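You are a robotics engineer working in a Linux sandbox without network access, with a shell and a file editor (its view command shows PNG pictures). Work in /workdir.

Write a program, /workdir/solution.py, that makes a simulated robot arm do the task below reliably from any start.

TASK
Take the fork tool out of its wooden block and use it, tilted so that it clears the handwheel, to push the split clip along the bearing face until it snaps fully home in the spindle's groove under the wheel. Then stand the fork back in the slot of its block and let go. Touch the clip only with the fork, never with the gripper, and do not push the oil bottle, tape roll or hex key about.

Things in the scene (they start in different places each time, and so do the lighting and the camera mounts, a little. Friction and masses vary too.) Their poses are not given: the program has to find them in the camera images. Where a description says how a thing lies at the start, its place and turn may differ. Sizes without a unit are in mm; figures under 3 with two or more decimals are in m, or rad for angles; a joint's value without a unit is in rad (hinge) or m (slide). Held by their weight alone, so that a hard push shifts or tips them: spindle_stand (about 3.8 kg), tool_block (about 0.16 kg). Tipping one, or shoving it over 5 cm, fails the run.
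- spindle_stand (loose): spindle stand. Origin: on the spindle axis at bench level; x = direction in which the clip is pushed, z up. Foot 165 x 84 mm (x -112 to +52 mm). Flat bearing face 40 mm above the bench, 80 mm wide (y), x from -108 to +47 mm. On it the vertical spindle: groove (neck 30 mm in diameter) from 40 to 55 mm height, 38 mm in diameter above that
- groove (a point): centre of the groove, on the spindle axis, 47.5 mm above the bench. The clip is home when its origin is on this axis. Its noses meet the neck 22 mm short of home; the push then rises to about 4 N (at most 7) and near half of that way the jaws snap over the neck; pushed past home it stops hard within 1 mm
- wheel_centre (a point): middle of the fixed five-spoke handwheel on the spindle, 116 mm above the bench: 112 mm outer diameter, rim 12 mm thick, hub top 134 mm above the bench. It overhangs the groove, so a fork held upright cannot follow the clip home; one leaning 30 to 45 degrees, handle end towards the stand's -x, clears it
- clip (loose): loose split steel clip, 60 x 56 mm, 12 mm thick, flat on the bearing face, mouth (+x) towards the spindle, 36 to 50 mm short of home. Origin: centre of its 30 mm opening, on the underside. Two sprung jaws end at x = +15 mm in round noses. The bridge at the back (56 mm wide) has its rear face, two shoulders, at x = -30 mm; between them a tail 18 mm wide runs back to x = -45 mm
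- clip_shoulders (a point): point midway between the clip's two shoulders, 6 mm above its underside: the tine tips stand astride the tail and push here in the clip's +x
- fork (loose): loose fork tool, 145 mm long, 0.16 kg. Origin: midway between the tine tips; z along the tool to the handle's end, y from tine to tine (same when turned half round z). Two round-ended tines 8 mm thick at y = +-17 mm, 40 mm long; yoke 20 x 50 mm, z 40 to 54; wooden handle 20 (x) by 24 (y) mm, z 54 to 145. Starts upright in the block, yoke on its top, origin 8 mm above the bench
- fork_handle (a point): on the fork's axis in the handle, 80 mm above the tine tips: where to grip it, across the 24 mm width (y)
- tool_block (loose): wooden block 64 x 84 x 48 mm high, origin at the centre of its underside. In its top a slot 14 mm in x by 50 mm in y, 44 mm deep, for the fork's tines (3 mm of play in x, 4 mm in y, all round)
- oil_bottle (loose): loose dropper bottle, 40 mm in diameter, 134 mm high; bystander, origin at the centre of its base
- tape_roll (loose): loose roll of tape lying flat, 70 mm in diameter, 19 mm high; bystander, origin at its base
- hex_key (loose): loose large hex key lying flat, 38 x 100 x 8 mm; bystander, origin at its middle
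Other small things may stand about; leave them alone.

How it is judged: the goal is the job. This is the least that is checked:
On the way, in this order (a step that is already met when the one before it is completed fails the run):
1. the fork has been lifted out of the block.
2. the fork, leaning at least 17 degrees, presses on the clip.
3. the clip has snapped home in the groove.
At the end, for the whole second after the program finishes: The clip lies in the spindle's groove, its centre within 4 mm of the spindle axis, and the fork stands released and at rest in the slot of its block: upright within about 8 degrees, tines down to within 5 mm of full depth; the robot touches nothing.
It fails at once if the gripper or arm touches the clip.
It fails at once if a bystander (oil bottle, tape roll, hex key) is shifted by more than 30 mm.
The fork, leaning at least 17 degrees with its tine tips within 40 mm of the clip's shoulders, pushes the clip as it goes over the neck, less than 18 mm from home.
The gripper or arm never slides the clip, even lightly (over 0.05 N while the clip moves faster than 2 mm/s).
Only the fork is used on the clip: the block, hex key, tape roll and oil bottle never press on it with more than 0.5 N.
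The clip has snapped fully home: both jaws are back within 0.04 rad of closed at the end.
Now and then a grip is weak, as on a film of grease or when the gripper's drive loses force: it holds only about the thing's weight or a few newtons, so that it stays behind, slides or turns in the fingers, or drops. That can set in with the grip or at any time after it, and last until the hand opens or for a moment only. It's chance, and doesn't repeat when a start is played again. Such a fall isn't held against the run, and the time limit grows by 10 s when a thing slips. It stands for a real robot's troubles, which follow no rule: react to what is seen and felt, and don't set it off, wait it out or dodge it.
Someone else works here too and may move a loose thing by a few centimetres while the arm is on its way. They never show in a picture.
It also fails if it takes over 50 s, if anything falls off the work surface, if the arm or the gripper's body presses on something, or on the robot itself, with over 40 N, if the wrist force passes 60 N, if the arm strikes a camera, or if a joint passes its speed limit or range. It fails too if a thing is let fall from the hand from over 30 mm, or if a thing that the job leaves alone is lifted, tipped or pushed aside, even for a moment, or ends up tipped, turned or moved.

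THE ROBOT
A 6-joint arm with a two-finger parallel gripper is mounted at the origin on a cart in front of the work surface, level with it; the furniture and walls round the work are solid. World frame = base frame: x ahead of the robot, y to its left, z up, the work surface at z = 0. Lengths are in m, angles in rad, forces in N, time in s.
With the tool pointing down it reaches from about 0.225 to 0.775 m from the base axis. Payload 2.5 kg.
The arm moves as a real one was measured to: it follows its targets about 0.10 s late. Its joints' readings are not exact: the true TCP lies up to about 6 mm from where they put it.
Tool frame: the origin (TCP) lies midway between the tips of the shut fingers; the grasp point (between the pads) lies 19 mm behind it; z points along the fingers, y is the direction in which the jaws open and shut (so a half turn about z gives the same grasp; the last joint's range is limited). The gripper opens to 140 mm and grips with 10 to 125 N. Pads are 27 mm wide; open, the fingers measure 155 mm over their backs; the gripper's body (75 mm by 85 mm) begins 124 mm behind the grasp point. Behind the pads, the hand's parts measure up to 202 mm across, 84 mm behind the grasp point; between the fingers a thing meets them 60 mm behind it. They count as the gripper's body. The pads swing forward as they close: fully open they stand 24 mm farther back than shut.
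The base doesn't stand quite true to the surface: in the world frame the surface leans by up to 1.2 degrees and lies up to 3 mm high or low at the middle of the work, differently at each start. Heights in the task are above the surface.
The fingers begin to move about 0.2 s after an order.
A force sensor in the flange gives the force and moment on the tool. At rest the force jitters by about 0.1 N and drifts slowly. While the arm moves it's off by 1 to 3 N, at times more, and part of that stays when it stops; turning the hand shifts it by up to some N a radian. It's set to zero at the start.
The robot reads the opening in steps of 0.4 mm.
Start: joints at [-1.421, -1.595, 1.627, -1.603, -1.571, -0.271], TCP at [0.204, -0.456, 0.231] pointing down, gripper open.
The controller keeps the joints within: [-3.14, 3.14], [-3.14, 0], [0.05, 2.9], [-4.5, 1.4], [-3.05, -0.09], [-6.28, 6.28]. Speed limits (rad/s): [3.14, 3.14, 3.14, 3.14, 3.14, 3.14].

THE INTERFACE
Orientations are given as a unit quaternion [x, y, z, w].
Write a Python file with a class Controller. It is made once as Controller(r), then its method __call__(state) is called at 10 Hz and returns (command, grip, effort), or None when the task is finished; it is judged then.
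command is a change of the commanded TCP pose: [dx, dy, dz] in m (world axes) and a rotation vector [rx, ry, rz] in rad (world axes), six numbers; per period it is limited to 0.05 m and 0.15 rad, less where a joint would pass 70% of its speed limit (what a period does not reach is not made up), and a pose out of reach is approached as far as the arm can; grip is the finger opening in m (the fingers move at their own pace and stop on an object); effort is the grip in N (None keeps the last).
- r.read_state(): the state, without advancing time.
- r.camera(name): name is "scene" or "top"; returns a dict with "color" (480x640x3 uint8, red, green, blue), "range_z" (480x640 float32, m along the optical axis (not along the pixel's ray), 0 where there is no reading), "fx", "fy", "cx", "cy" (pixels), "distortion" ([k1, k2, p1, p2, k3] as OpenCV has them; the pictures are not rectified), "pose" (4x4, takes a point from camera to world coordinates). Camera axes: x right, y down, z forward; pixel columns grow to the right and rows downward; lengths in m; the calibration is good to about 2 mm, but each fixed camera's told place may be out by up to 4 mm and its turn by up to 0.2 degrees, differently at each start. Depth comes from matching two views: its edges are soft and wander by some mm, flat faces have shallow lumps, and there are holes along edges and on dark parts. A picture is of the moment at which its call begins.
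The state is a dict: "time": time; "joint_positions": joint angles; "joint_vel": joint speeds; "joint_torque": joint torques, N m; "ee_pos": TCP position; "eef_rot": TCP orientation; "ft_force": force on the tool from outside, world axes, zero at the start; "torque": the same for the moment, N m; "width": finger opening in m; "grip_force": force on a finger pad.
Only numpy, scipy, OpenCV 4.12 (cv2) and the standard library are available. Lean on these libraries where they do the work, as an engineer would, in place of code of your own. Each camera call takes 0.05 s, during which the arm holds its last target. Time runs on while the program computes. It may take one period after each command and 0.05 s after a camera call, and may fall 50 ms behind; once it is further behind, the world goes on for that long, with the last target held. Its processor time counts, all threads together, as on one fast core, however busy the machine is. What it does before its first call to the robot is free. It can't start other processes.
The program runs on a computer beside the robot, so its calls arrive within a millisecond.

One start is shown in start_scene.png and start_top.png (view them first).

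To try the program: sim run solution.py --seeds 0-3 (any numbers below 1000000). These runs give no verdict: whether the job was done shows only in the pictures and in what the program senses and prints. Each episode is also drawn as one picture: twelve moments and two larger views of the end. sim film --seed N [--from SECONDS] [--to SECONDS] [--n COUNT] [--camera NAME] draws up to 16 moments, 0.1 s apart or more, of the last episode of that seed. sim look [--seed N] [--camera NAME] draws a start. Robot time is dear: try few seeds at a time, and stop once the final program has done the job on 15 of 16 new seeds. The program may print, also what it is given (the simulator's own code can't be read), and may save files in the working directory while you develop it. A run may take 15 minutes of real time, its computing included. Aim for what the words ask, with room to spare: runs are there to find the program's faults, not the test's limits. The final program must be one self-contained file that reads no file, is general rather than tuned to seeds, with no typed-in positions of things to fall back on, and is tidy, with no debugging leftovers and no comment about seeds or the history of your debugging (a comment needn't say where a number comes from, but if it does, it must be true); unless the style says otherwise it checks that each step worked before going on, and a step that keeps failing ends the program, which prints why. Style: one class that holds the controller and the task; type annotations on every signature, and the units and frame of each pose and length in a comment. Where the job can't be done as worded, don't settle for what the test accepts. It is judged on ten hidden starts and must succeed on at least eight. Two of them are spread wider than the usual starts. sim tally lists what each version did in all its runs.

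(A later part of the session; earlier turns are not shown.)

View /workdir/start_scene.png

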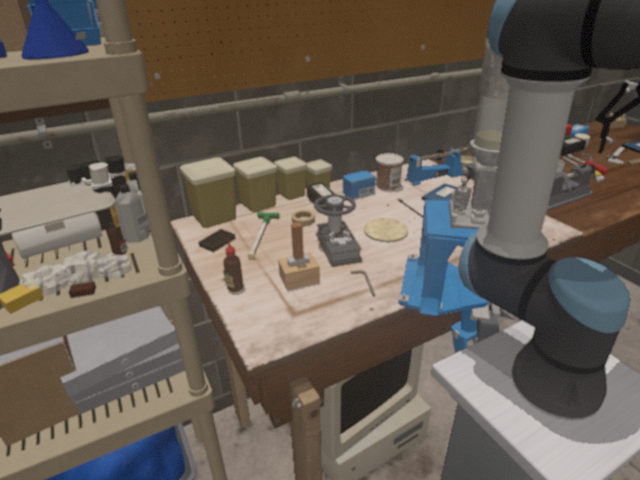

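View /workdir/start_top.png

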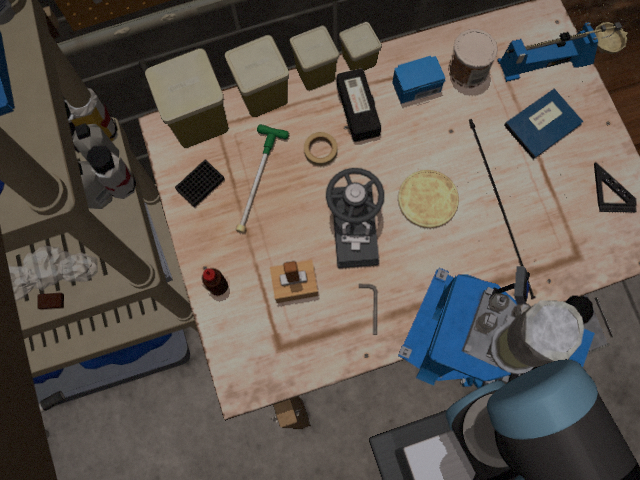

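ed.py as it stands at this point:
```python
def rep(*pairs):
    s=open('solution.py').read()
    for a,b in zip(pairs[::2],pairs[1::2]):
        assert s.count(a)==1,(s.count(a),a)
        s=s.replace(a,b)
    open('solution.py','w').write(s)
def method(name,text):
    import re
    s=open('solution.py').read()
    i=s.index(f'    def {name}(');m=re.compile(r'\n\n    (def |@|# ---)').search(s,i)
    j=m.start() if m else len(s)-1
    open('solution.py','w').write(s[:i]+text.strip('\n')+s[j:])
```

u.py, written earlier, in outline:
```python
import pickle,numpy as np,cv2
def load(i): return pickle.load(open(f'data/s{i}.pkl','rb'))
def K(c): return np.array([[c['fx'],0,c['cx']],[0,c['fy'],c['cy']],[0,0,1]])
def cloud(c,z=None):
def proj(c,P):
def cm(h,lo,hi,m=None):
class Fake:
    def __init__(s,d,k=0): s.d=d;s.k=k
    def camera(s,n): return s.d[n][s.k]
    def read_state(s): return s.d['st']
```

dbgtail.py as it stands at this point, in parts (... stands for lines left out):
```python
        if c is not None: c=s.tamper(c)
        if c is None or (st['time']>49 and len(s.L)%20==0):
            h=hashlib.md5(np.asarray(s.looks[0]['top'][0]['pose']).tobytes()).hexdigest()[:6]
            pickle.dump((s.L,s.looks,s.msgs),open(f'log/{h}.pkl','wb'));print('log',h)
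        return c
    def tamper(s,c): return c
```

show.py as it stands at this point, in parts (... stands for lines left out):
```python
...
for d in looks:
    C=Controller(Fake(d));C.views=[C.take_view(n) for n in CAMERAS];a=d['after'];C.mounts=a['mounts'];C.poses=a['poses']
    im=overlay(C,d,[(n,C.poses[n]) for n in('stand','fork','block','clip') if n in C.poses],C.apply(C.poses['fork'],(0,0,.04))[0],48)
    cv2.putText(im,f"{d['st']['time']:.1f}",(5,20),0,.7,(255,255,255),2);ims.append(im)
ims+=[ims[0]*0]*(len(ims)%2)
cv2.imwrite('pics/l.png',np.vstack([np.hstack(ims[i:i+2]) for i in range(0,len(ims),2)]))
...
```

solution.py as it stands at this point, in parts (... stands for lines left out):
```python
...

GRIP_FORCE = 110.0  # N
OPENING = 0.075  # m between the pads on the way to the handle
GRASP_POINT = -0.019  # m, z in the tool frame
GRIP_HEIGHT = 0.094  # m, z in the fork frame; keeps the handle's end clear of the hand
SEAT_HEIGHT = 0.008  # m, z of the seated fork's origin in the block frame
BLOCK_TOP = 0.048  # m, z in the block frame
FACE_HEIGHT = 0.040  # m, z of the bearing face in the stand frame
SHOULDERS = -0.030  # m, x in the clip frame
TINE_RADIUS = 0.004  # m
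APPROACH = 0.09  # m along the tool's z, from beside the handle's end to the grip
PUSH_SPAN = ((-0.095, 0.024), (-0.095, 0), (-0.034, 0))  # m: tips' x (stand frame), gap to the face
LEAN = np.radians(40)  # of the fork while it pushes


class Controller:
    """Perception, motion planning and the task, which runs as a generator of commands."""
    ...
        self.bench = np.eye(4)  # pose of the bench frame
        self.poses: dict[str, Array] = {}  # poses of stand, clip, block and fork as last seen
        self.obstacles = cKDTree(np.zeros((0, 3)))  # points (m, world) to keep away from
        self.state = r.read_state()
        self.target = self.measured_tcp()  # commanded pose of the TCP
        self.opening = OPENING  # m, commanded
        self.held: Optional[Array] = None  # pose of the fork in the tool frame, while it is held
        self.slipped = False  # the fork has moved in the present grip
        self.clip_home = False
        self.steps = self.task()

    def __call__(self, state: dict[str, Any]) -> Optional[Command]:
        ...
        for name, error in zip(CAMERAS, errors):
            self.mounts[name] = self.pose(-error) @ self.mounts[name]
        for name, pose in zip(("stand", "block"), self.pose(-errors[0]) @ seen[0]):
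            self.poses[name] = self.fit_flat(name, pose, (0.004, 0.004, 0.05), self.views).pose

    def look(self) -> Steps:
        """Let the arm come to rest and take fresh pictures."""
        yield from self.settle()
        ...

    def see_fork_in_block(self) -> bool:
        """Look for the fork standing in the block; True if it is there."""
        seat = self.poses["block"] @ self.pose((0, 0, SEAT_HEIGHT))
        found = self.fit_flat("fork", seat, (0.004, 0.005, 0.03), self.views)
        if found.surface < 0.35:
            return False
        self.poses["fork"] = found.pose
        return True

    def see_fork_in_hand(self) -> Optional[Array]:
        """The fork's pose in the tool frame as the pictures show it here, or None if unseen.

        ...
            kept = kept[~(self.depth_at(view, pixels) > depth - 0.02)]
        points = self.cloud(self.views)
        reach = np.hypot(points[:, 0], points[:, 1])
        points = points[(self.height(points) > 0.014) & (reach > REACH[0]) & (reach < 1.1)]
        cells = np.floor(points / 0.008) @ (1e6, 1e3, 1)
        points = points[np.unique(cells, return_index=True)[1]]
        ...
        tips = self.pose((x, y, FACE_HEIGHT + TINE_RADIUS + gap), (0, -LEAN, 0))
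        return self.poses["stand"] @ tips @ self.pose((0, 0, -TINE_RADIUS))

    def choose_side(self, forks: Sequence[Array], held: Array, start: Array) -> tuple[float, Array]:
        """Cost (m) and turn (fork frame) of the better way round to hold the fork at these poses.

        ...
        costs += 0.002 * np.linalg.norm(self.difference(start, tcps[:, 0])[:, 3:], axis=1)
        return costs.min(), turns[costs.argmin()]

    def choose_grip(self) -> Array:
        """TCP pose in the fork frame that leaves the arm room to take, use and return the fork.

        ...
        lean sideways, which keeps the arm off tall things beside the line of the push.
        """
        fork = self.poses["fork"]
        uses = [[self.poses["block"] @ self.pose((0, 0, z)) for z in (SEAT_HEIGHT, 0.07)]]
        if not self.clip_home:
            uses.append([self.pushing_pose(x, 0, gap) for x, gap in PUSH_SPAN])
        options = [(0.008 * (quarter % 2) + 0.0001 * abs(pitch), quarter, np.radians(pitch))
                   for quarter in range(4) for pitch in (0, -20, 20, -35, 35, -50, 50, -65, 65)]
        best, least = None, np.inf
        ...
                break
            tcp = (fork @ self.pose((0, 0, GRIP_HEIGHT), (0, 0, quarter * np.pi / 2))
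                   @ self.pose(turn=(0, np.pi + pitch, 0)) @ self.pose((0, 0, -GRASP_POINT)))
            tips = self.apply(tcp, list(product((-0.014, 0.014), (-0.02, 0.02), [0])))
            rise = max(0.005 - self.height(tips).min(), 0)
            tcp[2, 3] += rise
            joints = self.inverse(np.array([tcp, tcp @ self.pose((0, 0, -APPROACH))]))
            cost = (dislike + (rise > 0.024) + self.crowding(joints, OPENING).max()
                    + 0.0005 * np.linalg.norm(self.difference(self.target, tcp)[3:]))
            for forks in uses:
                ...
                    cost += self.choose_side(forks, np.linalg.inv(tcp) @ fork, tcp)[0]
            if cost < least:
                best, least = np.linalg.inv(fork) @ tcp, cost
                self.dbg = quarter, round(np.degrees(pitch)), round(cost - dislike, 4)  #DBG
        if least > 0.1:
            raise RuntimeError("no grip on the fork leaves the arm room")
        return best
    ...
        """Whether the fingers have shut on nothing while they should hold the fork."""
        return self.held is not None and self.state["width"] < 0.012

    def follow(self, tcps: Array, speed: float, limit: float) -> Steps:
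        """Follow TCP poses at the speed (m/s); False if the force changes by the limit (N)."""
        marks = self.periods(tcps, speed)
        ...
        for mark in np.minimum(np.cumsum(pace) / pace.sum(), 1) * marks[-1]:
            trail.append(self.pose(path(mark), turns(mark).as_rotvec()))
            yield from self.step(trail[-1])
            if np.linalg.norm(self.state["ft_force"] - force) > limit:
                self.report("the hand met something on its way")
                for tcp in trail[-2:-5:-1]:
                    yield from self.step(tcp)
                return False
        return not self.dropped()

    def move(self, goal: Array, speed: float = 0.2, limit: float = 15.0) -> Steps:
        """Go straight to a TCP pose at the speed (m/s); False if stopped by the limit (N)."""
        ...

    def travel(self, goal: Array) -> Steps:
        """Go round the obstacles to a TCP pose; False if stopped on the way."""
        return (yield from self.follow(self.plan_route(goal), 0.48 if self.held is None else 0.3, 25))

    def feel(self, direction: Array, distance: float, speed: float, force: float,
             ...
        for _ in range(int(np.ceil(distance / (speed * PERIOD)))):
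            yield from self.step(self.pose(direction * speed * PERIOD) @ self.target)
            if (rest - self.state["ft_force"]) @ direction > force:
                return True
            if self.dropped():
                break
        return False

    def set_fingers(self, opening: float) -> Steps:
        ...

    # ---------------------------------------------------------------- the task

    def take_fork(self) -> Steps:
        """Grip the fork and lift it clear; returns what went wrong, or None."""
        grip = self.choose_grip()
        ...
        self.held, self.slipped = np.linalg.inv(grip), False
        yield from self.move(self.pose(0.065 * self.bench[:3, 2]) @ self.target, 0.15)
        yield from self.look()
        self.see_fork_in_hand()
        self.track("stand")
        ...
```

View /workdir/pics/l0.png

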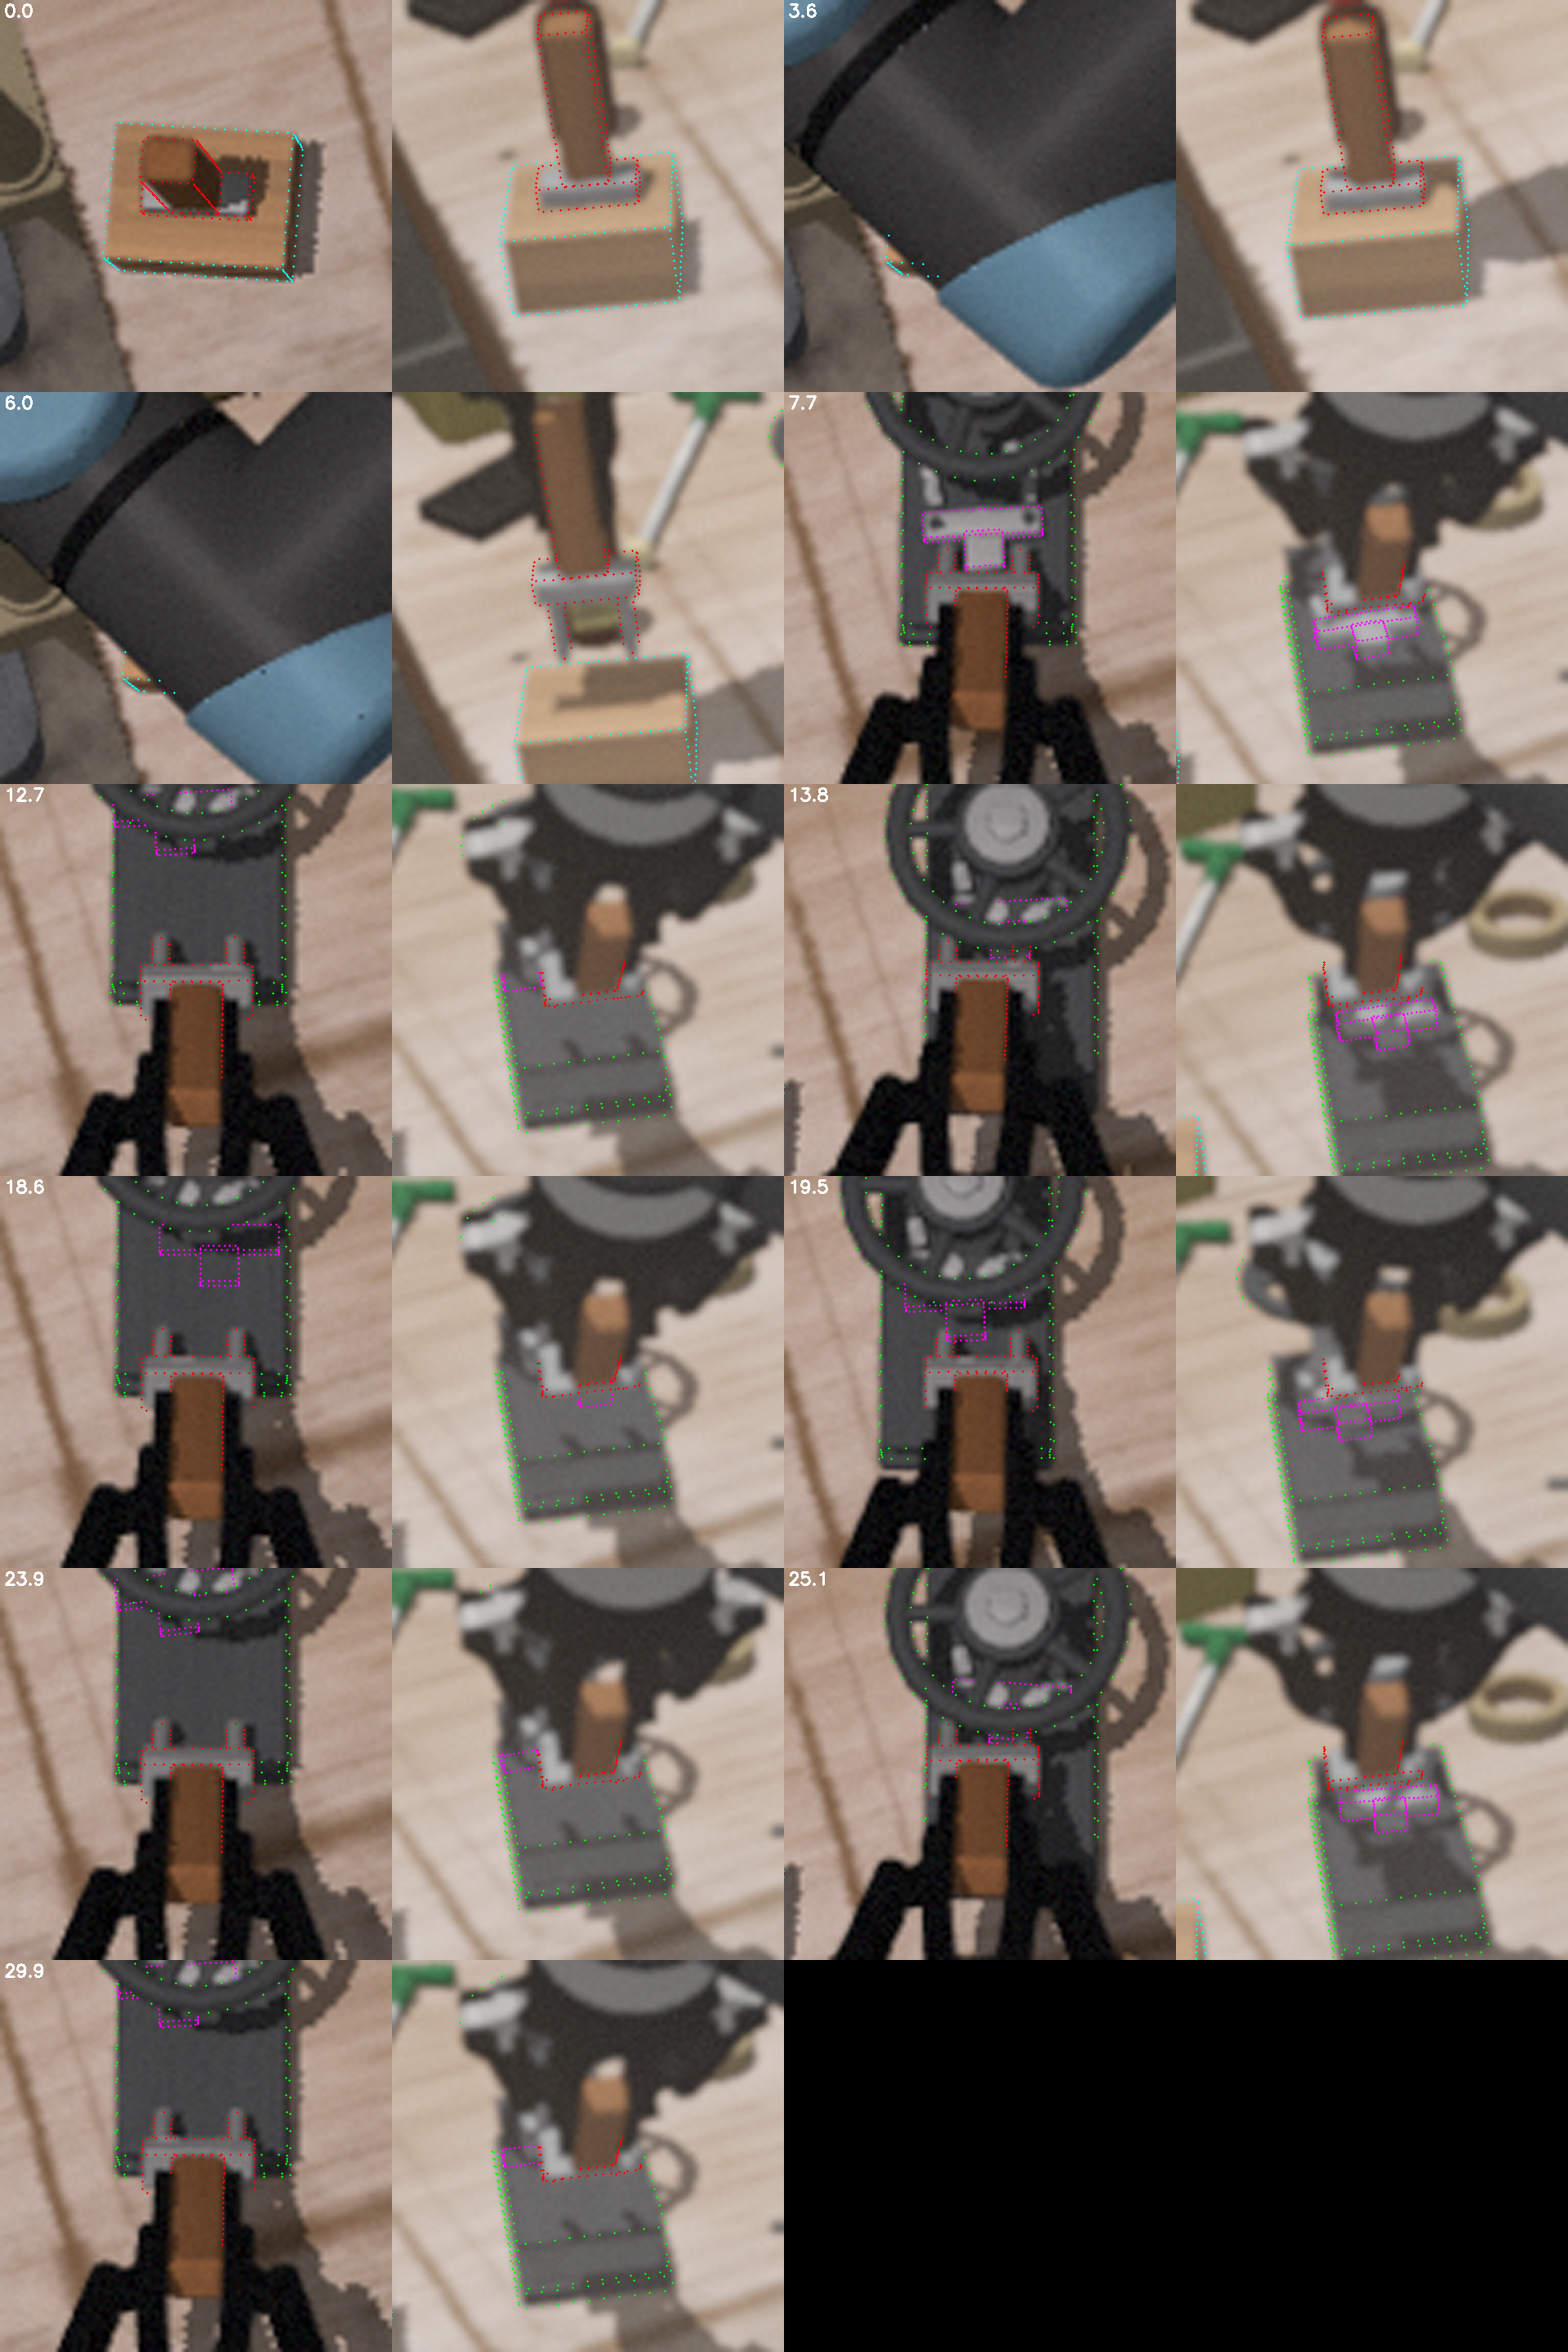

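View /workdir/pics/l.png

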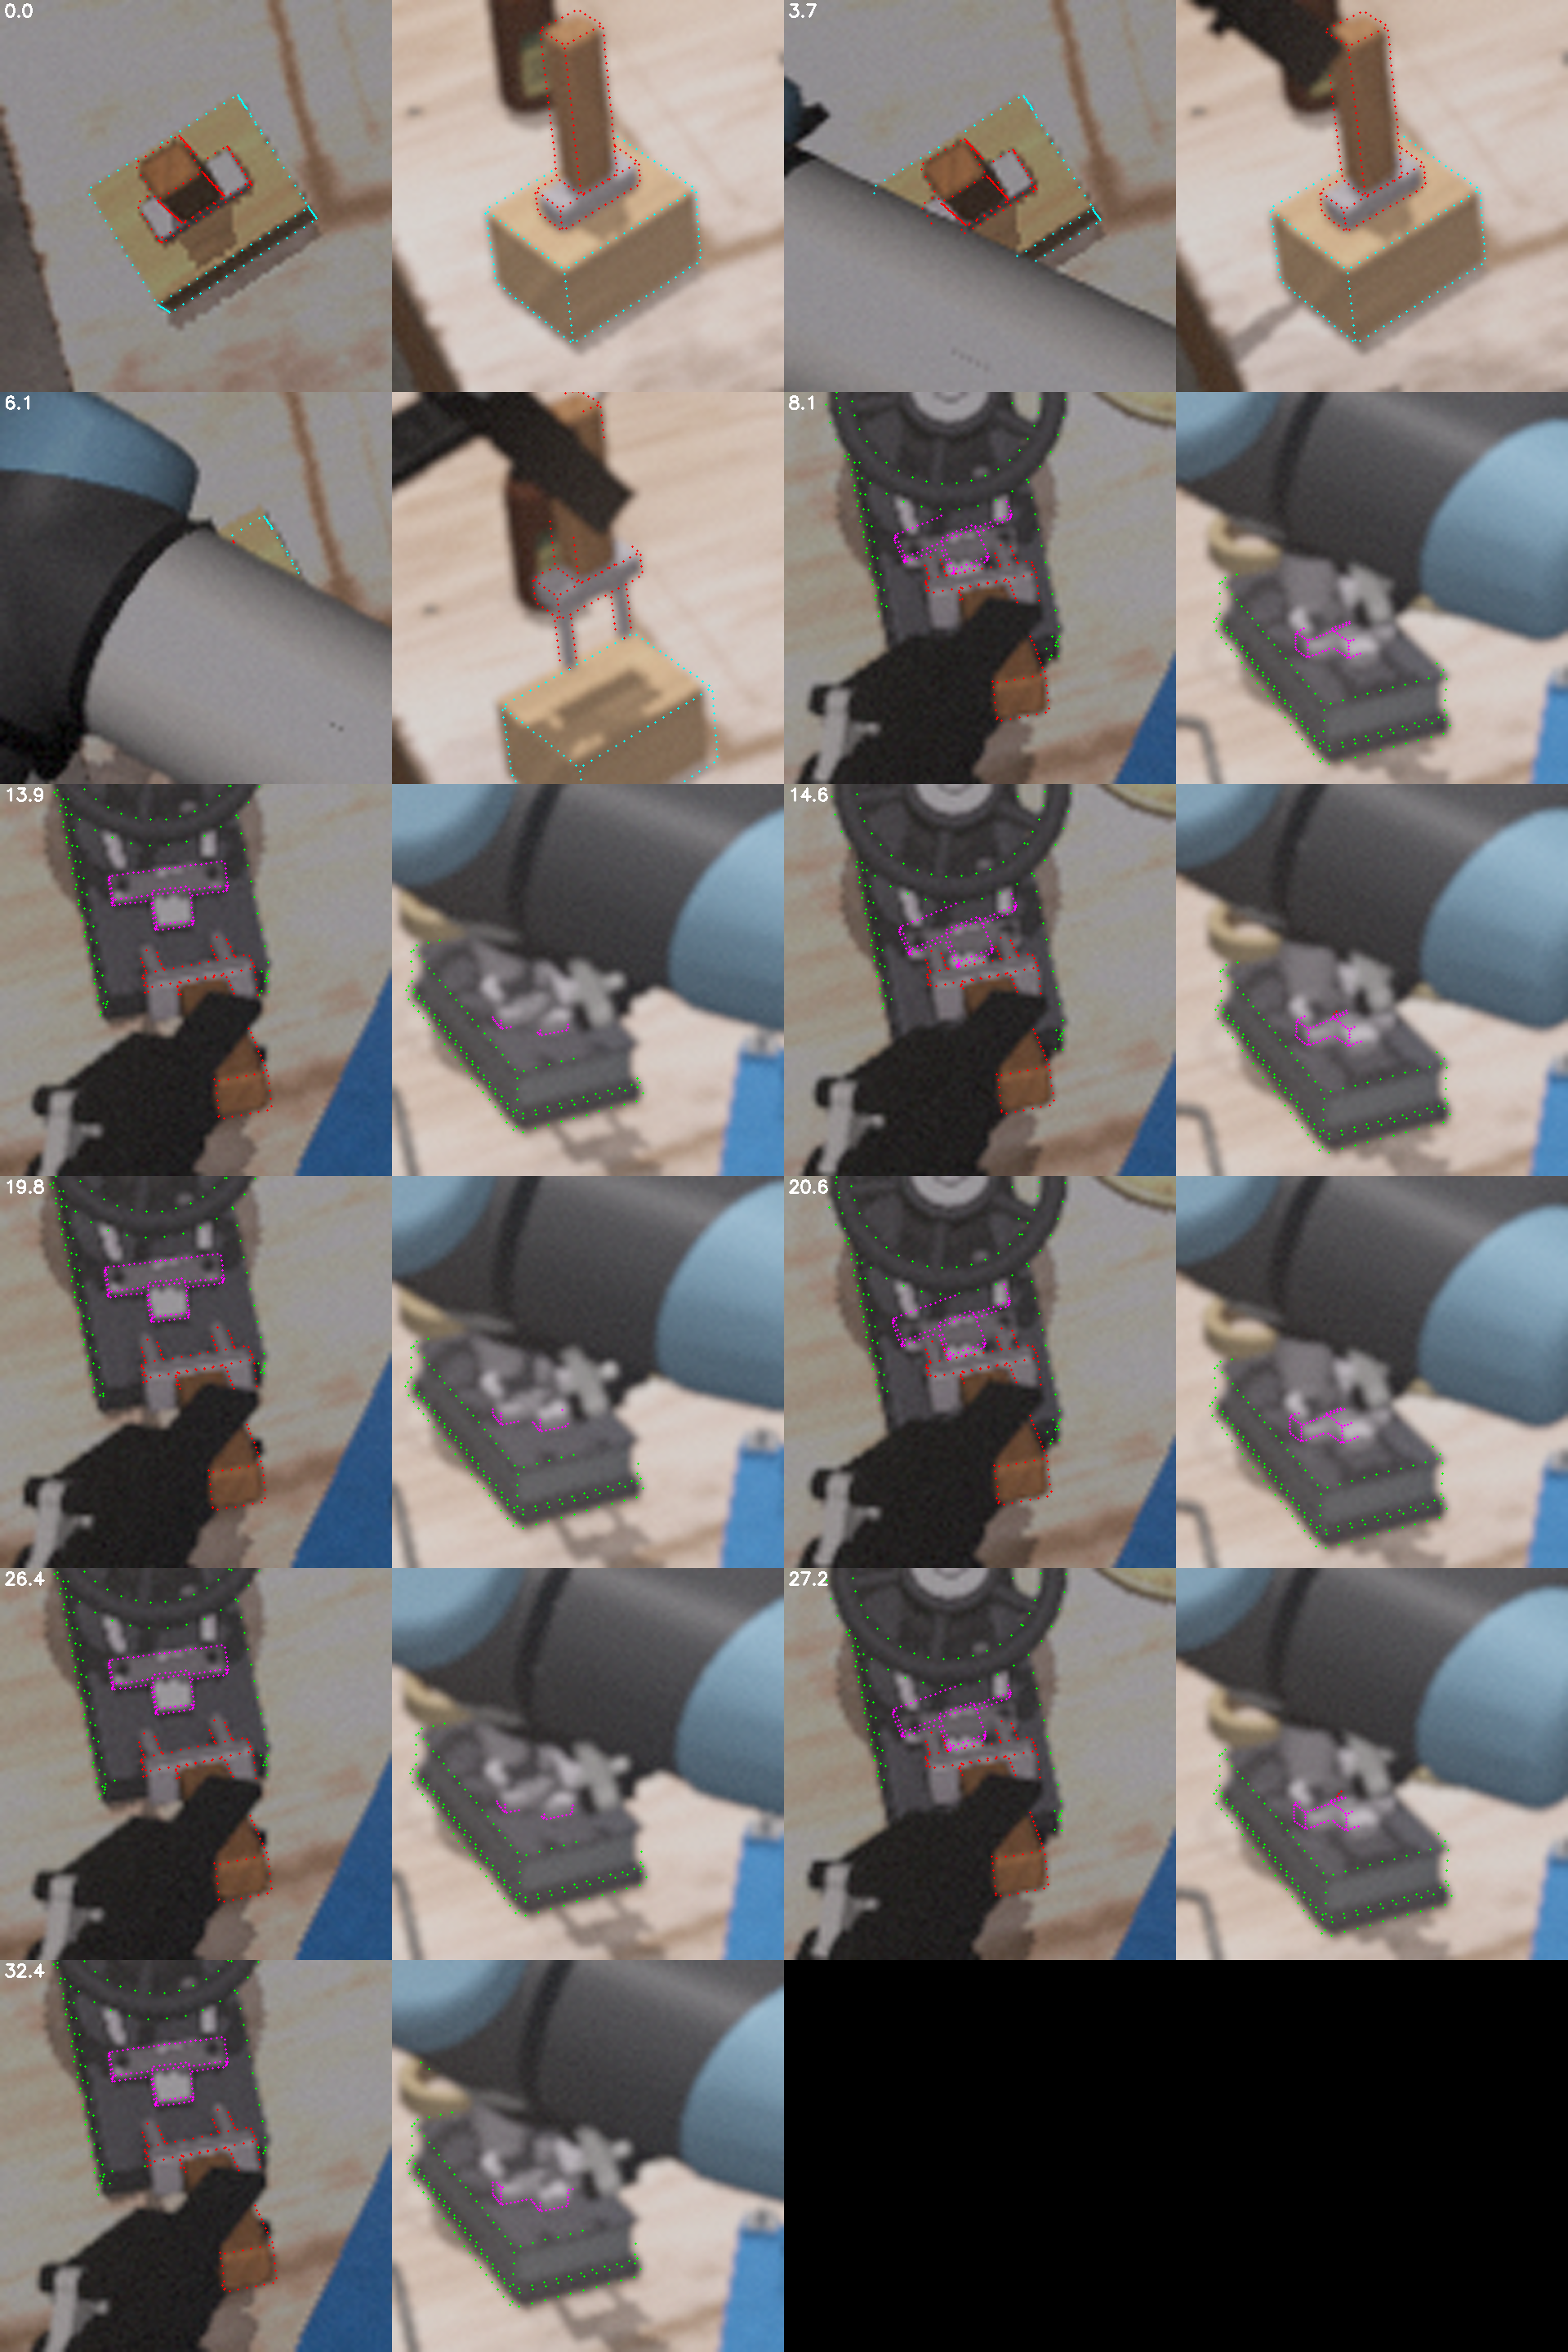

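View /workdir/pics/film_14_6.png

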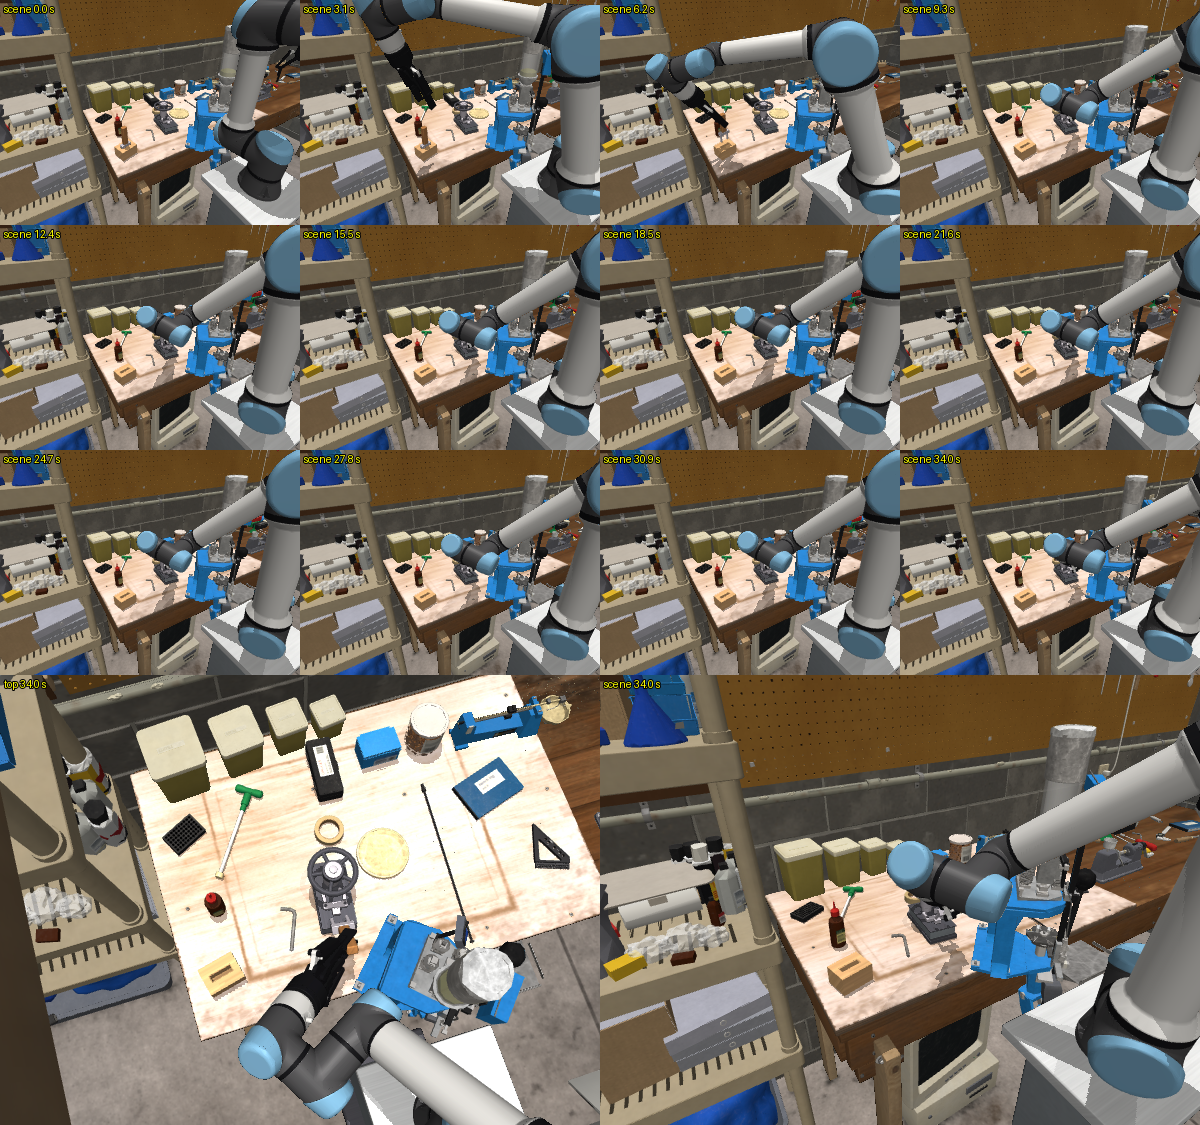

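```bash
cd /workdir; export OMP_NUM_THREADS=1 OPENBLAS_NUM_THREADS=1; python3 - <<'E'
from ed import *
method('track','''
    def track(self, name: str) -> str:
        """Refit the stand or block in the latest pictures: "in place", "moved" or "not seen"."""
        before = self.poses[name]
        found = self.fit_flat(name, before, (0.008, 0.008, 0.1), self.views)
        if (found.outline < 0.45 or found.surface < 0.55
                or np.linalg.norm(self.difference(before, found.pose)[:3]) > 0.003):
            rough = self.fit_flat(name, before, (0.07, 0.07, 0.6), self.views, effort=5).pose
            other = self.fit_flat(name, rough, (0.012, 0.012, 0.2), self.views)
            found = max(found, other, key=lambda fit: fit.score)
        if found.surface < 0.4:
            return "not seen"
        self.poses[name] = found.pose
        change = self.difference(before, found.pose)
        return "moved" if np.linalg.norm(change[:3]) > 0.008 or abs(change[5]) > 0.1 else "in place"
''')
method('see_clip','''
    def see_clip(self) -> Optional[Array]:
        """The clip's pose in the stand frame, or None if the pictures do not show it clearly."""
        stand, fits = self.poses["stand"], []
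        for x in (-0.042, -0.012):  # m, stand frame: in the open, and under the wheel
            rough = self.fit_flat("clip", stand @ self.pose((x, 0, FACE_HEIGHT)),
                                  (0.017, 0.014, 0.3), self.views, effort=2)
            fits.append(self.fit_flat("clip", rough.pose, (0.004, 0.004, 0.1), self.views))
        found = max(fits, key=lambda fit: fit.score)
        if found.outline < 0.36 or found.surface < 0.6:
            return None
        self.poses["clip"] = found.pose
        return np.linalg.inv(stand) @ found.pose
''')
method('see_fork_in_hand','''
    def see_fork_in_hand(self, held: Array, play: float) -> Optional[Array]:
        """The fork's pose in the tool frame as the pictures show it here, or None if unseen.

        That takes in the local disagreement between the arm and the cameras. A turn away from
        `held` (tool frame), or a slide along the fork of more than `play` (m), counts as a slip.
        """
        pads = self.target @ self.pose((0, 0, GRASP_POINT))

        def refit(guess: Array, ranges: Sequence[float], effort: int) -> Record:
            """Ranges: shift along the fork's axis, across it and towards a pad (m), turn (rad)."""
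            inner = np.linalg.inv(pads) @ guess
            axes = np.array([inner[:3, 2], np.cross(inner[:3, 2], (0, 1, 0)), (0, 1, 0)])
            return self.fit("fork", lambda p: (pads @ self.pose(turn=p[:, 3:] * (0, 1, 0))
                                               @ self.pose(p[:, :3] @ axes) @ inner),
                            ranges, self.views, effort)

        expected = self.target @ held
        found = refit(expected, (0.012, 0.012, 0.012, 0.03), 2)
        rough = refit(expected, (0.075, 0.015, 0.008, 1.0), 4)
        found, other = (refit(fit.pose, (0.005, 0.005, 0.004, turn), 1)
                        for fit, turn in ((found, 0.01), (rough, 0.1)))
        if other.score > found.score + 0.04:
            found = other
        if self.dropped() or found.surface < 0.3:
            self.slipped = True
            return None
        self.poses["fork"] = found.pose
        seen, change = np.linalg.inv(self.target) @ found.pose, self.difference(expected, found.pose)
        slide, turn = abs(change[:3] @ expected[:3, 2]), np.linalg.norm(change[3:])
        if slide > play or turn > 0.08:
            self.report(f"the fork has slid {1000 * slide:.0f} mm and turned {turn:.2f} rad")
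            self.held, self.slipped = seen, True
        return seen

    def see_fallen_fork(self) -> bool:
        """Look for the fork among what has turned up on the bench; True if it is found."""
        points = self.cloud(self.views[:1])
        heights = self.height(points)
        points = points[(heights > 0.008) & (heights < 0.2)
                        & (np.hypot(points[:, 0], points[:, 1]) < REACH[1])]
        points = points[self.first_cloud.query(points)[0] > 0.007]
        for name in ("stand", "block"):
            points = points[~self.near(name, self.poses[name], points, 0.006)]
        if len(points) < 20:
            return False
        labels, fits = fclusterdata(points, 0.012, "distance"), []
        for label, count in Counter(labels).most_common(3):
            if count < 20:
                break
            middle = points[labels == label].mean(0)
            axis = np.linalg.svd(points[labels == label] - middle, full_matrices=False)[2][0]
            for sign, upward in product((1, -1), ((1, 0, 0), (0, 1, 0))):
                turn = Rotation.align_vectors([sign * axis, (0, 0, 1)], [(0, 0, 1), upward],
                                              [np.inf, 1])[0].as_rotvec()
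                guess = self.pose(middle - (0, 0, 0.006), turn) @ self.pose((0, 0, -0.085))
                fits.append(self.fit_free(guess, (0.012, 0.012, 0.035, 0.3, 0.3, 0.5)))
        if not fits:
            return False
        found = max(fits, key=lambda fit: fit.score)
        for scale in (1, 0.4):
            found = self.fit_free(found.pose, scale * np.array((0.005,) * 3 + (0.1, 0.1, 0.3)))
        self.poses["fork"] = found.pose
        return found.surface > 0.4

    def fit_free(self, guess: Array, ranges: ArrayLike) -> Record:
        """Fit the fork within +-(shift m, turn rad) of a pose, along and about the fork's axes."""
        middle = self.pose((0, 0, 0.08))
        return self.fit("fork", lambda p: (guess @ middle @ self.pose(p[:, :3], p[:, 3:])
                                           @ np.linalg.inv(middle)), ranges, self.views, effort=2)
''')
s=open('solution.py').read()
s=s[:s.index('    def take_fork(')]+'''    def survey(self) -> Steps:
        """Take the open hand out of the cameras' way and find the fork anew."""
        self.held = None
        yield from self.set_fingers(NARROW_OPENING)
        yield from self.move(self.target @ self.pose((0, 0, -0.04)))
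        bearing = np.arctan2(self.poses["stand"][1, 3], self.poses["stand"][0, 3])
        joints = np.r_[bearing - 0.9, RAISED, self.state["joint_positions"][5]]
        yield from self.travel(self.forward(joints[None])[-1][0])
        yield from self.look()
        self.track("stand")
        self.track("block")
        if not (self.see_fork_in_block() or self.see_fallen_fork()):
            return "the fork is nowhere to be seen"
        self.map_obstacles()
        self.lost = False
        return None

    def take_fork(self) -> Steps:
        """Grip the fork in its block and lift it out."""
        grip, back = self.choose_grip(for_pushing=True), self.pose((0, 0, -APPROACH))
        self.opening = OPENING
        for go, offset in ((self.travel, back), (self.move, np.eye(4))):
            arrived = yield from go(self.poses["fork"] @ grip @ offset)
            yield from self.look()
            block = self.track("block")
            self.lost = not self.see_fork_in_block()
            if block != "in place" or self.lost or not arrived:
                self.map_obstacles()
                yield from self.move(self.target @ np.linalg.inv(offset) @ back)
                return f"the hand is not at the fork (block {block})"
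        if not (yield from self.close_on_fork()):
            yield from self.move(self.target @ back)
            return "the fingers have no firm hold"
        yield from self.move(self.pose(0.06 * self.bench[:3, 2]) @ self.target, 0.1)
        yield from self.look()
        self.track("block")
        held = self.see_fork_in_hand(self.held, 0.005)
        if held is None or self.slipped:
            return "the fork has not come up with the hand"
        self.held = held
        self.track("stand")
        self.map_obstacles()
        return None

    def close_on_fork(self) -> Steps:
        """Shut the fingers; True if they hold the handle firmly, and otherwise they open again."""
        opening = self.opening
        yield from self.set_fingers(0.0)
        if 0.015 < self.state["width"] < 0.029 and not self.weak():
            self.held, self.slipped = np.linalg.inv(self.target) @ self.poses["fork"], False
            return True
        yield from self.set_fingers(opening)
        return False

    def pick_up_fork(self) -> Steps:
        """Pick the fork up from where it fell, in a grip that serves to stand it in the block."""
        tcp, up = self.poses["fork"] @ self.choose_grip(for_pushing=False), self.bench[:3, 2]
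        above = tcp @ self.pose((0, 0, -APPROACH))
        self.opening, self.lost = NARROW_OPENING, True
        if not ((yield from self.travel(above))
                and (yield from self.move(self.pose(0.009 * up) @ tcp, 0.1, 8))):
            return "the way to the fork was blocked"
        yield from self.settle()
        descent = 0.016 if self.fingertip_height(tcp) < 0.008 else 0.009
        if (yield from self.feel(-up, descent, 0.012, 3.0, self.state["ft_force"])):
            yield from self.step(self.pose(0.005 * up) @ self.measured_tcp())
        if not (yield from self.close_on_fork()):
            return "the fingers have no firm hold"
        self.lost, self.slipped = False, True
        yield from self.move(self.pose(0.015 * up) @ self.target, 0.06)
        yield from self.move(above, 0.12)
        yield from self.look()
        held = self.see_fork_in_hand(self.held, 0.015)
        if held is None:
            return "the fork has not come up with the hand"
        self.held = held
        self.map_obstacles()
        return None

    def push_clip(self) -> Steps:
        """Bring the leaning fork behind the clip, push the clip home and draw back."""
        _, turn = self.choose_side([self.pushing_pose(*p) for p in PUSH_SPAN], self.held, self.target)
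        if not (yield from self.travel(self.pushing_pose(*HOVER) @ turn @ np.linalg.inv(self.held))):
            return "the fork did not get to the stand"
        yield from self.look()
        stand = self.track("stand")
        held = self.see_fork_in_hand(self.held, 0.012)
        if held is None or self.slipped or self.weak():
            return "the grip has given way"
        if stand != "in place":
            self.map_obstacles()
            return f"stand {stand}"
        clip = self.see_clip()
        if clip is None and not self.pushed:
            return "the clip is not to be seen"
        # A clip that an earlier push has left hidden under the wheel is in line with the spindle.
        x, y, _ = self.apply(np.eye(4) if clip is None else clip, (TIPS_HOME - 0.007, 0, 0))[0]
        hand = turn @ np.linalg.inv(held)
        fault = yield from self.stroke(min(x, -0.07), y, hand)
        if self.dropped():
            return "the fork has fallen"
        yield from self.move(self.pushing_pose(*HOVER) @ hand, 0.1, 25)
        yield from self.look()
        self.track("stand")
        self.see_fork_in_hand(held, 0.005)
        self.map_obstacles()
        clip = self.see_clip()
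        if self.slipped:
            return "the grip has given way"
        if fault is None and clip is not None and clip[0, 3] < -0.02:
            return "the clip has stayed behind"
        self.clip_home = fault is None
        return fault

    def stroke(self, x: float, y: float, hand: Array) -> Steps:
        """Feel for the bearing face at x, y (m, stand frame), then push on to the hard stop.

        `hand` is the TCP's pose in the frame of the fork as `pushing_pose` places it.
        """
        ahead, _, up = self.poses["stand"][:3, :3].T
        yield from self.move(self.pushing_pose(x, y, 0.02) @ hand, 0.08)
        if not (yield from self.move(self.pushing_pose(x, y, 0.007) @ hand, 0.03, 4)):
            return "the tines came down on the clip"
        yield from self.settle()
        if not (yield from self.feel(-up, 0.016, 0.01, 1.8, self.state["ft_force"])):
            return "the tines did not meet the bearing face"
        level = (self.measured_tcp() - self.pushing_pose(x, y, 0) @ hand)[:3, 3] @ up
        gap = level + 0.0025
        yield from self.step(self.pushing_pose(x, y, gap) @ hand)
        yield from self.settle()
        rest, self.pushed = self.state["ft_force"], True
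        for short, speed in ((0.024, 0.03), (0.005, 0.02)):  # m from home, m/s
            if not (yield from self.move(self.pushing_pose(TIPS_HOME - short, 0, gap) @ hand,
                                         speed, 11)):
                return "the push was stopped early"
        stopped = yield from self.feel(ahead, 0.012, 0.008, STOP_FORCE, rest)
        beyond = (self.measured_tcp() - self.pushing_pose(TIPS_HOME, 0, gap) @ hand)[:3, 3] @ ahead
        yield from self.step(self.pose(-0.003 * ahead) @ self.target)
        if not stopped or abs(beyond) > 0.0045:
            return "there was no hard stop at home"
        self.report(f"hard stop {1000 * beyond:+.1f} mm from where home was seen")
        return None

    def return_fork(self) -> Steps:
        """Stand the fork in the slot, let go and draw back."""
        held = self.held
        _, turn = self.choose_side([self.slot_pose(z) for z in SLOT_SPAN], held, self.target)
        if not self.tines_in_slot():
            for _ in range(3):
                goal = self.slot_pose(SLOT_SPAN[0]) @ turn
                if not (yield from self.travel(goal @ np.linalg.inv(self.held))):
                    return "the fork did not get to the block"
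                yield from self.look()
                block = self.track("block")
                held = self.see_fork_in_hand(self.held, 0.006)
                if held is None or block == "not seen":
                    return "the fork or the block is not to be seen"
                error = self.difference(self.poses["fork"], self.slot_pose(SLOT_SPAN[0]) @ turn)
                if np.linalg.norm(error[:3]) < 0.015 and np.linalg.norm(error[3:]) < 0.1:
                    break
            if not (yield from self.enter_slot(held, turn)):
                self.misses += 1
                return "the tines missed the slot"
        up = self.bench[:3, 2]
        descent = self.height(self.poses["fork"][:3, 3]) - SEAT_HEIGHT - 0.005
        yield from self.move(self.pose(-max(descent, 0) * up) @ self.target, 0.04, 8)
        yield from self.settle()
        yield from self.feel(-up, 0.012, 0.012, 2.5, self.state["ft_force"])
        yield from self.step(self.pose(0.002 * up) @ self.target)
        self.held = None
        yield from self.set_fingers(OPENING)
        yield from self.move(self.target @ self.pose((0, 0, -APPROACH)))
        yield from self.look()
        self.track("block")
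        self.lost = not self.see_fork_in_block()
        return "the fork does not stand in the block" if self.lost else None

    def enter_slot(self, held: Array, turn: Array) -> Steps:
        """Start the tines into the slot; True if they are in, and otherwise they come up again.

        `held` is the fork's pose in the tool frame and `turn` its turn about its own axis.
        After a miss the aim shifts across the slot, the way in which the cameras judge worst.
        """
        aim = self.pose(((0, 0.003, -0.003)[self.misses % 3], 0, 0))
        hand = aim @ turn @ np.linalg.inv(held)
        yield from self.move(self.slot_pose(BLOCK_TOP + 0.007) @ hand, 0.06, 8)
        yield from self.settle()
        if not (yield from self.feel(-self.bench[:3, 2], 0.022, 0.02, 3.0, self.state["ft_force"])):
            yield from self.look()
            if self.see_fork_in_hand(held, 0.006) is not None and self.tines_in_slot():
                return True
        yield from self.move(self.pose(0.022 * self.bench[:3, 2]) @ self.target, 0.08, 30)
        self.poses["fork"] = self.target @ self.held
        return False

    def tines_in_slot(self) -> bool:
        """Whether the fork was last seen about upright with its tips well inside the slot."""
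        fork = np.linalg.inv(self.poses["block"]) @ self.poses["fork"]
        return (np.linalg.norm(fork[:2, 3]) < 0.012 and fork[2, 3] < BLOCK_TOP - 0.007
                and fork[2, 2] > 0.95)

    def task(self) -> Steps:
        """Run whichever step is due until the clip is home and the fork is back.

        Each step returns None if it worked, and otherwise what went wrong.
        """
        self.find_things()
        self.lost = not self.see_fork_in_block()
        if self.lost:
            raise RuntimeError("the fork is not to be seen in its block")
        self.map_obstacles()
        failures: Counter[str] = Counter()
        while True:
            if self.lost or self.dropped():
                action = self.survey
            elif self.held is not None:
                finished = self.clip_home or self.slipped or self.weak()
                action = self.return_fork if finished else self.push_clip
            elif not self.tines_in_slot():
                action = self.pick_up_fork
            elif not self.clip_home:
                action = self.take_fork
            else:
                self.report("the clip is home and the fork stands in its block")
                return
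            fault = yield from action()
            self.report(f"{action.__name__}: {fault or 'done'}")
            failures[action.__name__] += fault is not None
            if failures[action.__name__] >= 5:
                raise RuntimeError(f"{action.__name__} keeps failing: {fault}")
'''
open('solution.py','w').write(s)
rep('''APPROACH = 0.09  # m along the tool's z, from beside the handle's end to the grip
PUSH_SPAN = ((-0.095, 0.024), (-0.095, 0), (-0.034, 0))  # m: tips' x (stand frame), gap to the face
''','''TIPS_HOME = -0.030 - TINE_RADIUS  # m, x in the clip frame of tip centres that touch its shoulders
SLOT_SPAN = (0.068, SEAT_HEIGHT)  # m, z in the block frame of the fork above and in the slot
# Places of the tine tips: x and y in the stand frame and the gap to the bearing face (m).
HOVER = (-0.106, 0, 0.022)  # leaves the clip in view
PUSH_SPAN = (HOVER, (-0.09, 0, 0), (TIPS_HOME, 0, 0))
''',
'SHOULDERS = -0.030  # m, x in the clip frame\n','',
'GRASP_POINT = -0','''NARROW_OPENING = 0.05  # m between the pads round a fallen fork
APPROACH = 0.11  # m along the tool's z, from clear of the handle to the grip
GRASP_POINT = -0''',
'of the fork while it pushes\n','of the fork while it pushes\nSTOP_FORCE = 8.0  # N, more than the clip takes to pass over the neck\n',
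'''        self.clip_home = False
''','''        self.lost = True  # the fork's place is not known
        self.pushed = False  # the clip may have left its starting place
        self.clip_home = False
        self.misses = 0  # tries on which the tines have missed the slot
''',
'''        self.state = r.read_state()
''','''        self.first_cloud = self.obstacles  # points (m, world) seen at the start
        self.state = r.read_state()
''',
'''(0.004, 0.004, 0.05), self.views).pose
''','''(0.004, 0.004, 0.05), self.views).pose
        self.first_cloud = cKDTree(self.cloud(self.views))
''',
'if found.surface < 0.35:','if found.outline < 0.33 or found.surface < 0.42:',
'(reach > REACH[0]) & (reach < 1.1)','(reach > 0.15) & (reach < 1.1)',
'def choose_grip(self)','def choose_grip(self, for_pushing: bool)',
'''        uses = [[self.poses["block"] @ self.pose((0, 0, z)) for z in (SEAT_HEIGHT, 0.07)]]
        if not self.clip_home:
            uses.append([self.pushing_pose(x, 0, gap) for x, gap in PUSH_SPAN])
''','''        uses = [[self.slot_pose(z) for z in SLOT_SPAN]]
        if for_pushing:
            uses.append([self.pushing_pose(*place) for place in PUSH_SPAN])
''',
'''            tips = self.apply(tcp, list(product((-0.014, 0.014), (-0.02, 0.02), [0])))
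            rise = max(0.005 - self.height(tips).min(), 0)
''','''            rise = max(0.004 - self.fingertip_height(tcp), 0)
''',
'self.crowding(joints, OPENING).max()','self.crowding(joints, self.opening).max()',
"                self.dbg = quarter, round(np.degrees(pitch)), round(cost - dislike, 4)  #DBG\n",'',
'''        grip, back = self.choose_grip(for_pushing=True), self.pose((0, 0, -APPROACH))
        self.opening = OPENING
''','''        self.opening = OPENING
        grip, back = self.choose_grip(for_pushing=True), self.pose((0, 0, -APPROACH))
''',
'''    def choose_side(''','''    def slot_pose(self, z: float) -> Array:
        """Pose of the fork upright over the slot's middle, its tips at z (m, block frame)."""
        return self.poses["block"] @ self.pose((0, 0, z))

    def fingertip_height(self, tcp: Array) -> float:
        """Height (m) above the bench of the fingertips' lowest corner at a TCP pose."""
        corners = list(product((-0.014, 0.014), (-0.02, 0.02), [0]))
        return self.height(self.apply(tcp, corners)).min()

    def choose_side(''',
'''        seat = self.poses["block"] @ self.pose((0, 0, SEAT_HEIGHT))
        found = self.fit_flat("fork", seat, (''','''        found = self.fit_flat("fork", self.slot_pose(SEAT_HEIGHT), (''',
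'''    def follow(''','''    def weak(self) -> bool:
        """Whether the pads press with much less than the force ordered."""
        return self.state["grip_force"] < 0.3 * GRIP_FORCE

    def follow(''',
'''            if np.linalg.norm(self.state["ft_force"] - force) > limit:''','''            if self.dropped():
                return False
            if np.linalg.norm(self.state["ft_force"] - force) > limit:''',
'        return not self.dropped()\n','        return True\n',
'''        return (yield from self.follow(self.plan_route(goal), 0.48 if self.held is None else 0.3, 25))''',
'''        speed = 0.45 if self.held is None else 0.22  # m/s
        return (yield from self.follow(self.plan_route(goal), speed, 25))''')
E
cat > t4.py <<'E'
from u import *
from solution import *
import sys
rng=np.random.default_rng(1)
for h in sys.argv[1:]:
  L,looks,msgs=pickle.load(open(f'log/{h}.pkl','rb'))
  for d in looks[:7]:
    C=Controller(Fake(d));C.views=[C.take_view(n) for n in CAMERAS];a=d['after'];C.mounts=a['mounts'];C.bench=a['bench'];C.target=d['target'];C.report=lambda m:0
    C.poses=dict(a['poses']);c=C.see_clip();o=[f"{d['st']['time']:.1f}",None if c is None else (c[:2,3]*1e3).round(1)]
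    for n in('stand','block'):
        e=[]
        for k in range(10):
            C.poses=dict(a['poses']);t=rng.uniform(0,7);C.poses[n]=C.poses[n]@C.pose(rng.uniform(.015,.055)*np.array([np.cos(t),np.sin(t),0]),(0,0,rng.uniform(-.3,.3)))
            C.track(n);e.append(np.linalg.norm(C.difference(C.poses[n],a['poses'][n])[:3]))
        o+=[n,(np.sort(e)[-3:]*1e3).round(1)]
    if d['held'] is not None:
        e=[];true=np.linalg.inv(C.target)@a['poses']['fork']
        for k in range(10):
            C.poses=dict(a['poses']);C.held=C.pose((0,0,-.019),(0,rng.uniform(-.7,.7)*(k%2),0))@C.pose((0,0,.019))@true@C.pose((0,0,rng.uniform(-.02,.03)))
            s=C.see_fork_in_hand(C.held,.005);e.append(.999 if s is None else np.linalg.norm((s-true)[:3,3]))
        o+=['fork',(np.array(e)*1e3).round(1)]
    print(*o)
E
python3 t4.py 5d4733 4868b2
```

```text
0.0 [-37.8   3.1] stand [0.4 0.5 0.5] block [0.4 0.4 0.4]
3.6 [-38.7  -0.4] stand [0.9 0.9 1. ] block [0.2 0.2 0.2]
6.0 [-39.2   3.1] stand [0.2 0.3 0.3] block [1.4 1.4 1.4] fork [0.6 0.7 0.5 0.8 0.7 0.6 1.7 0.9 0.8 0.7]
7.7 [-38.    3.2] stand [0.3 0.6 0.7] block [1.  1.2 1.2] fork [5.8 0.2 0.1 9.1 0.1 0.1 6.1 0.5 0.5 0.2]
12.7 None stand [0.2 0.2 0.3] block [0.9 1.  1.1] fork [2.1 2.1 1.8 0.9 2.4 2.7 1.3 1.3 2.4 1.2]
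13.8 [ 1.  -2.5] stand [1.1 1.4 1.4] block [0.8 0.9 0.9] fork [0.9 1.2 0.7 1.1 2.4 0.8 3.5 2.9 2.1 1.8]
18.6 None stand [0.5 0.5 0.6] block [0.9 0.9 0.9] fork [0.3 0.3 0.3 0.1 1.5 0.1 0.4 0.2 0.2 0.5]
0.0 [-34.8  -1.5] stand [0.4 0.5 1.1] block [0.2 0.2 0.2]
3.7 [-34.6  -1.2] stand [0.5 0.5 0.5] block [0.6 0.6 0.6]
6.1 [-34.9  -0.9] stand [0.5 0.5 1. ] block [5.9 5.9 5.9] fork [1.4 1.  2.5 1.1 0.9 1.4 1.1 0.9 1.7 1.1]
8.1 [-37.9  -3.4] stand [0.4 0.4 0.4] block [6.2 6.2 6.2] fork [ 1.4 42.5  1.5  4.3  1.3  1.5  1.  46.9  2.1 52. ]
13.9 [-34.1  -0.4] stand [0.2 0.7 0.7] block [6.8 6.8 6.8] fork [0.5 0.5 0.6 0.2 0.5 0.3 0.5 0.5 0.5 0.9]
14.6 [-33.3   0.3] stand [0.5 0.5 0.6] block [6.7 6.8 6.8] fork [2.  2.  1.9 3.5 1.9 2.  2.2 2.  1.9 1.9]
19.8 [-34.2  -0.7] stand [0.9 1.  1.3] block [6.3 6.6 6.6] fork [ 2.8  1.8  2.3  2.   2.6  5.5  1.4  2.6  2.2 20.7]
```

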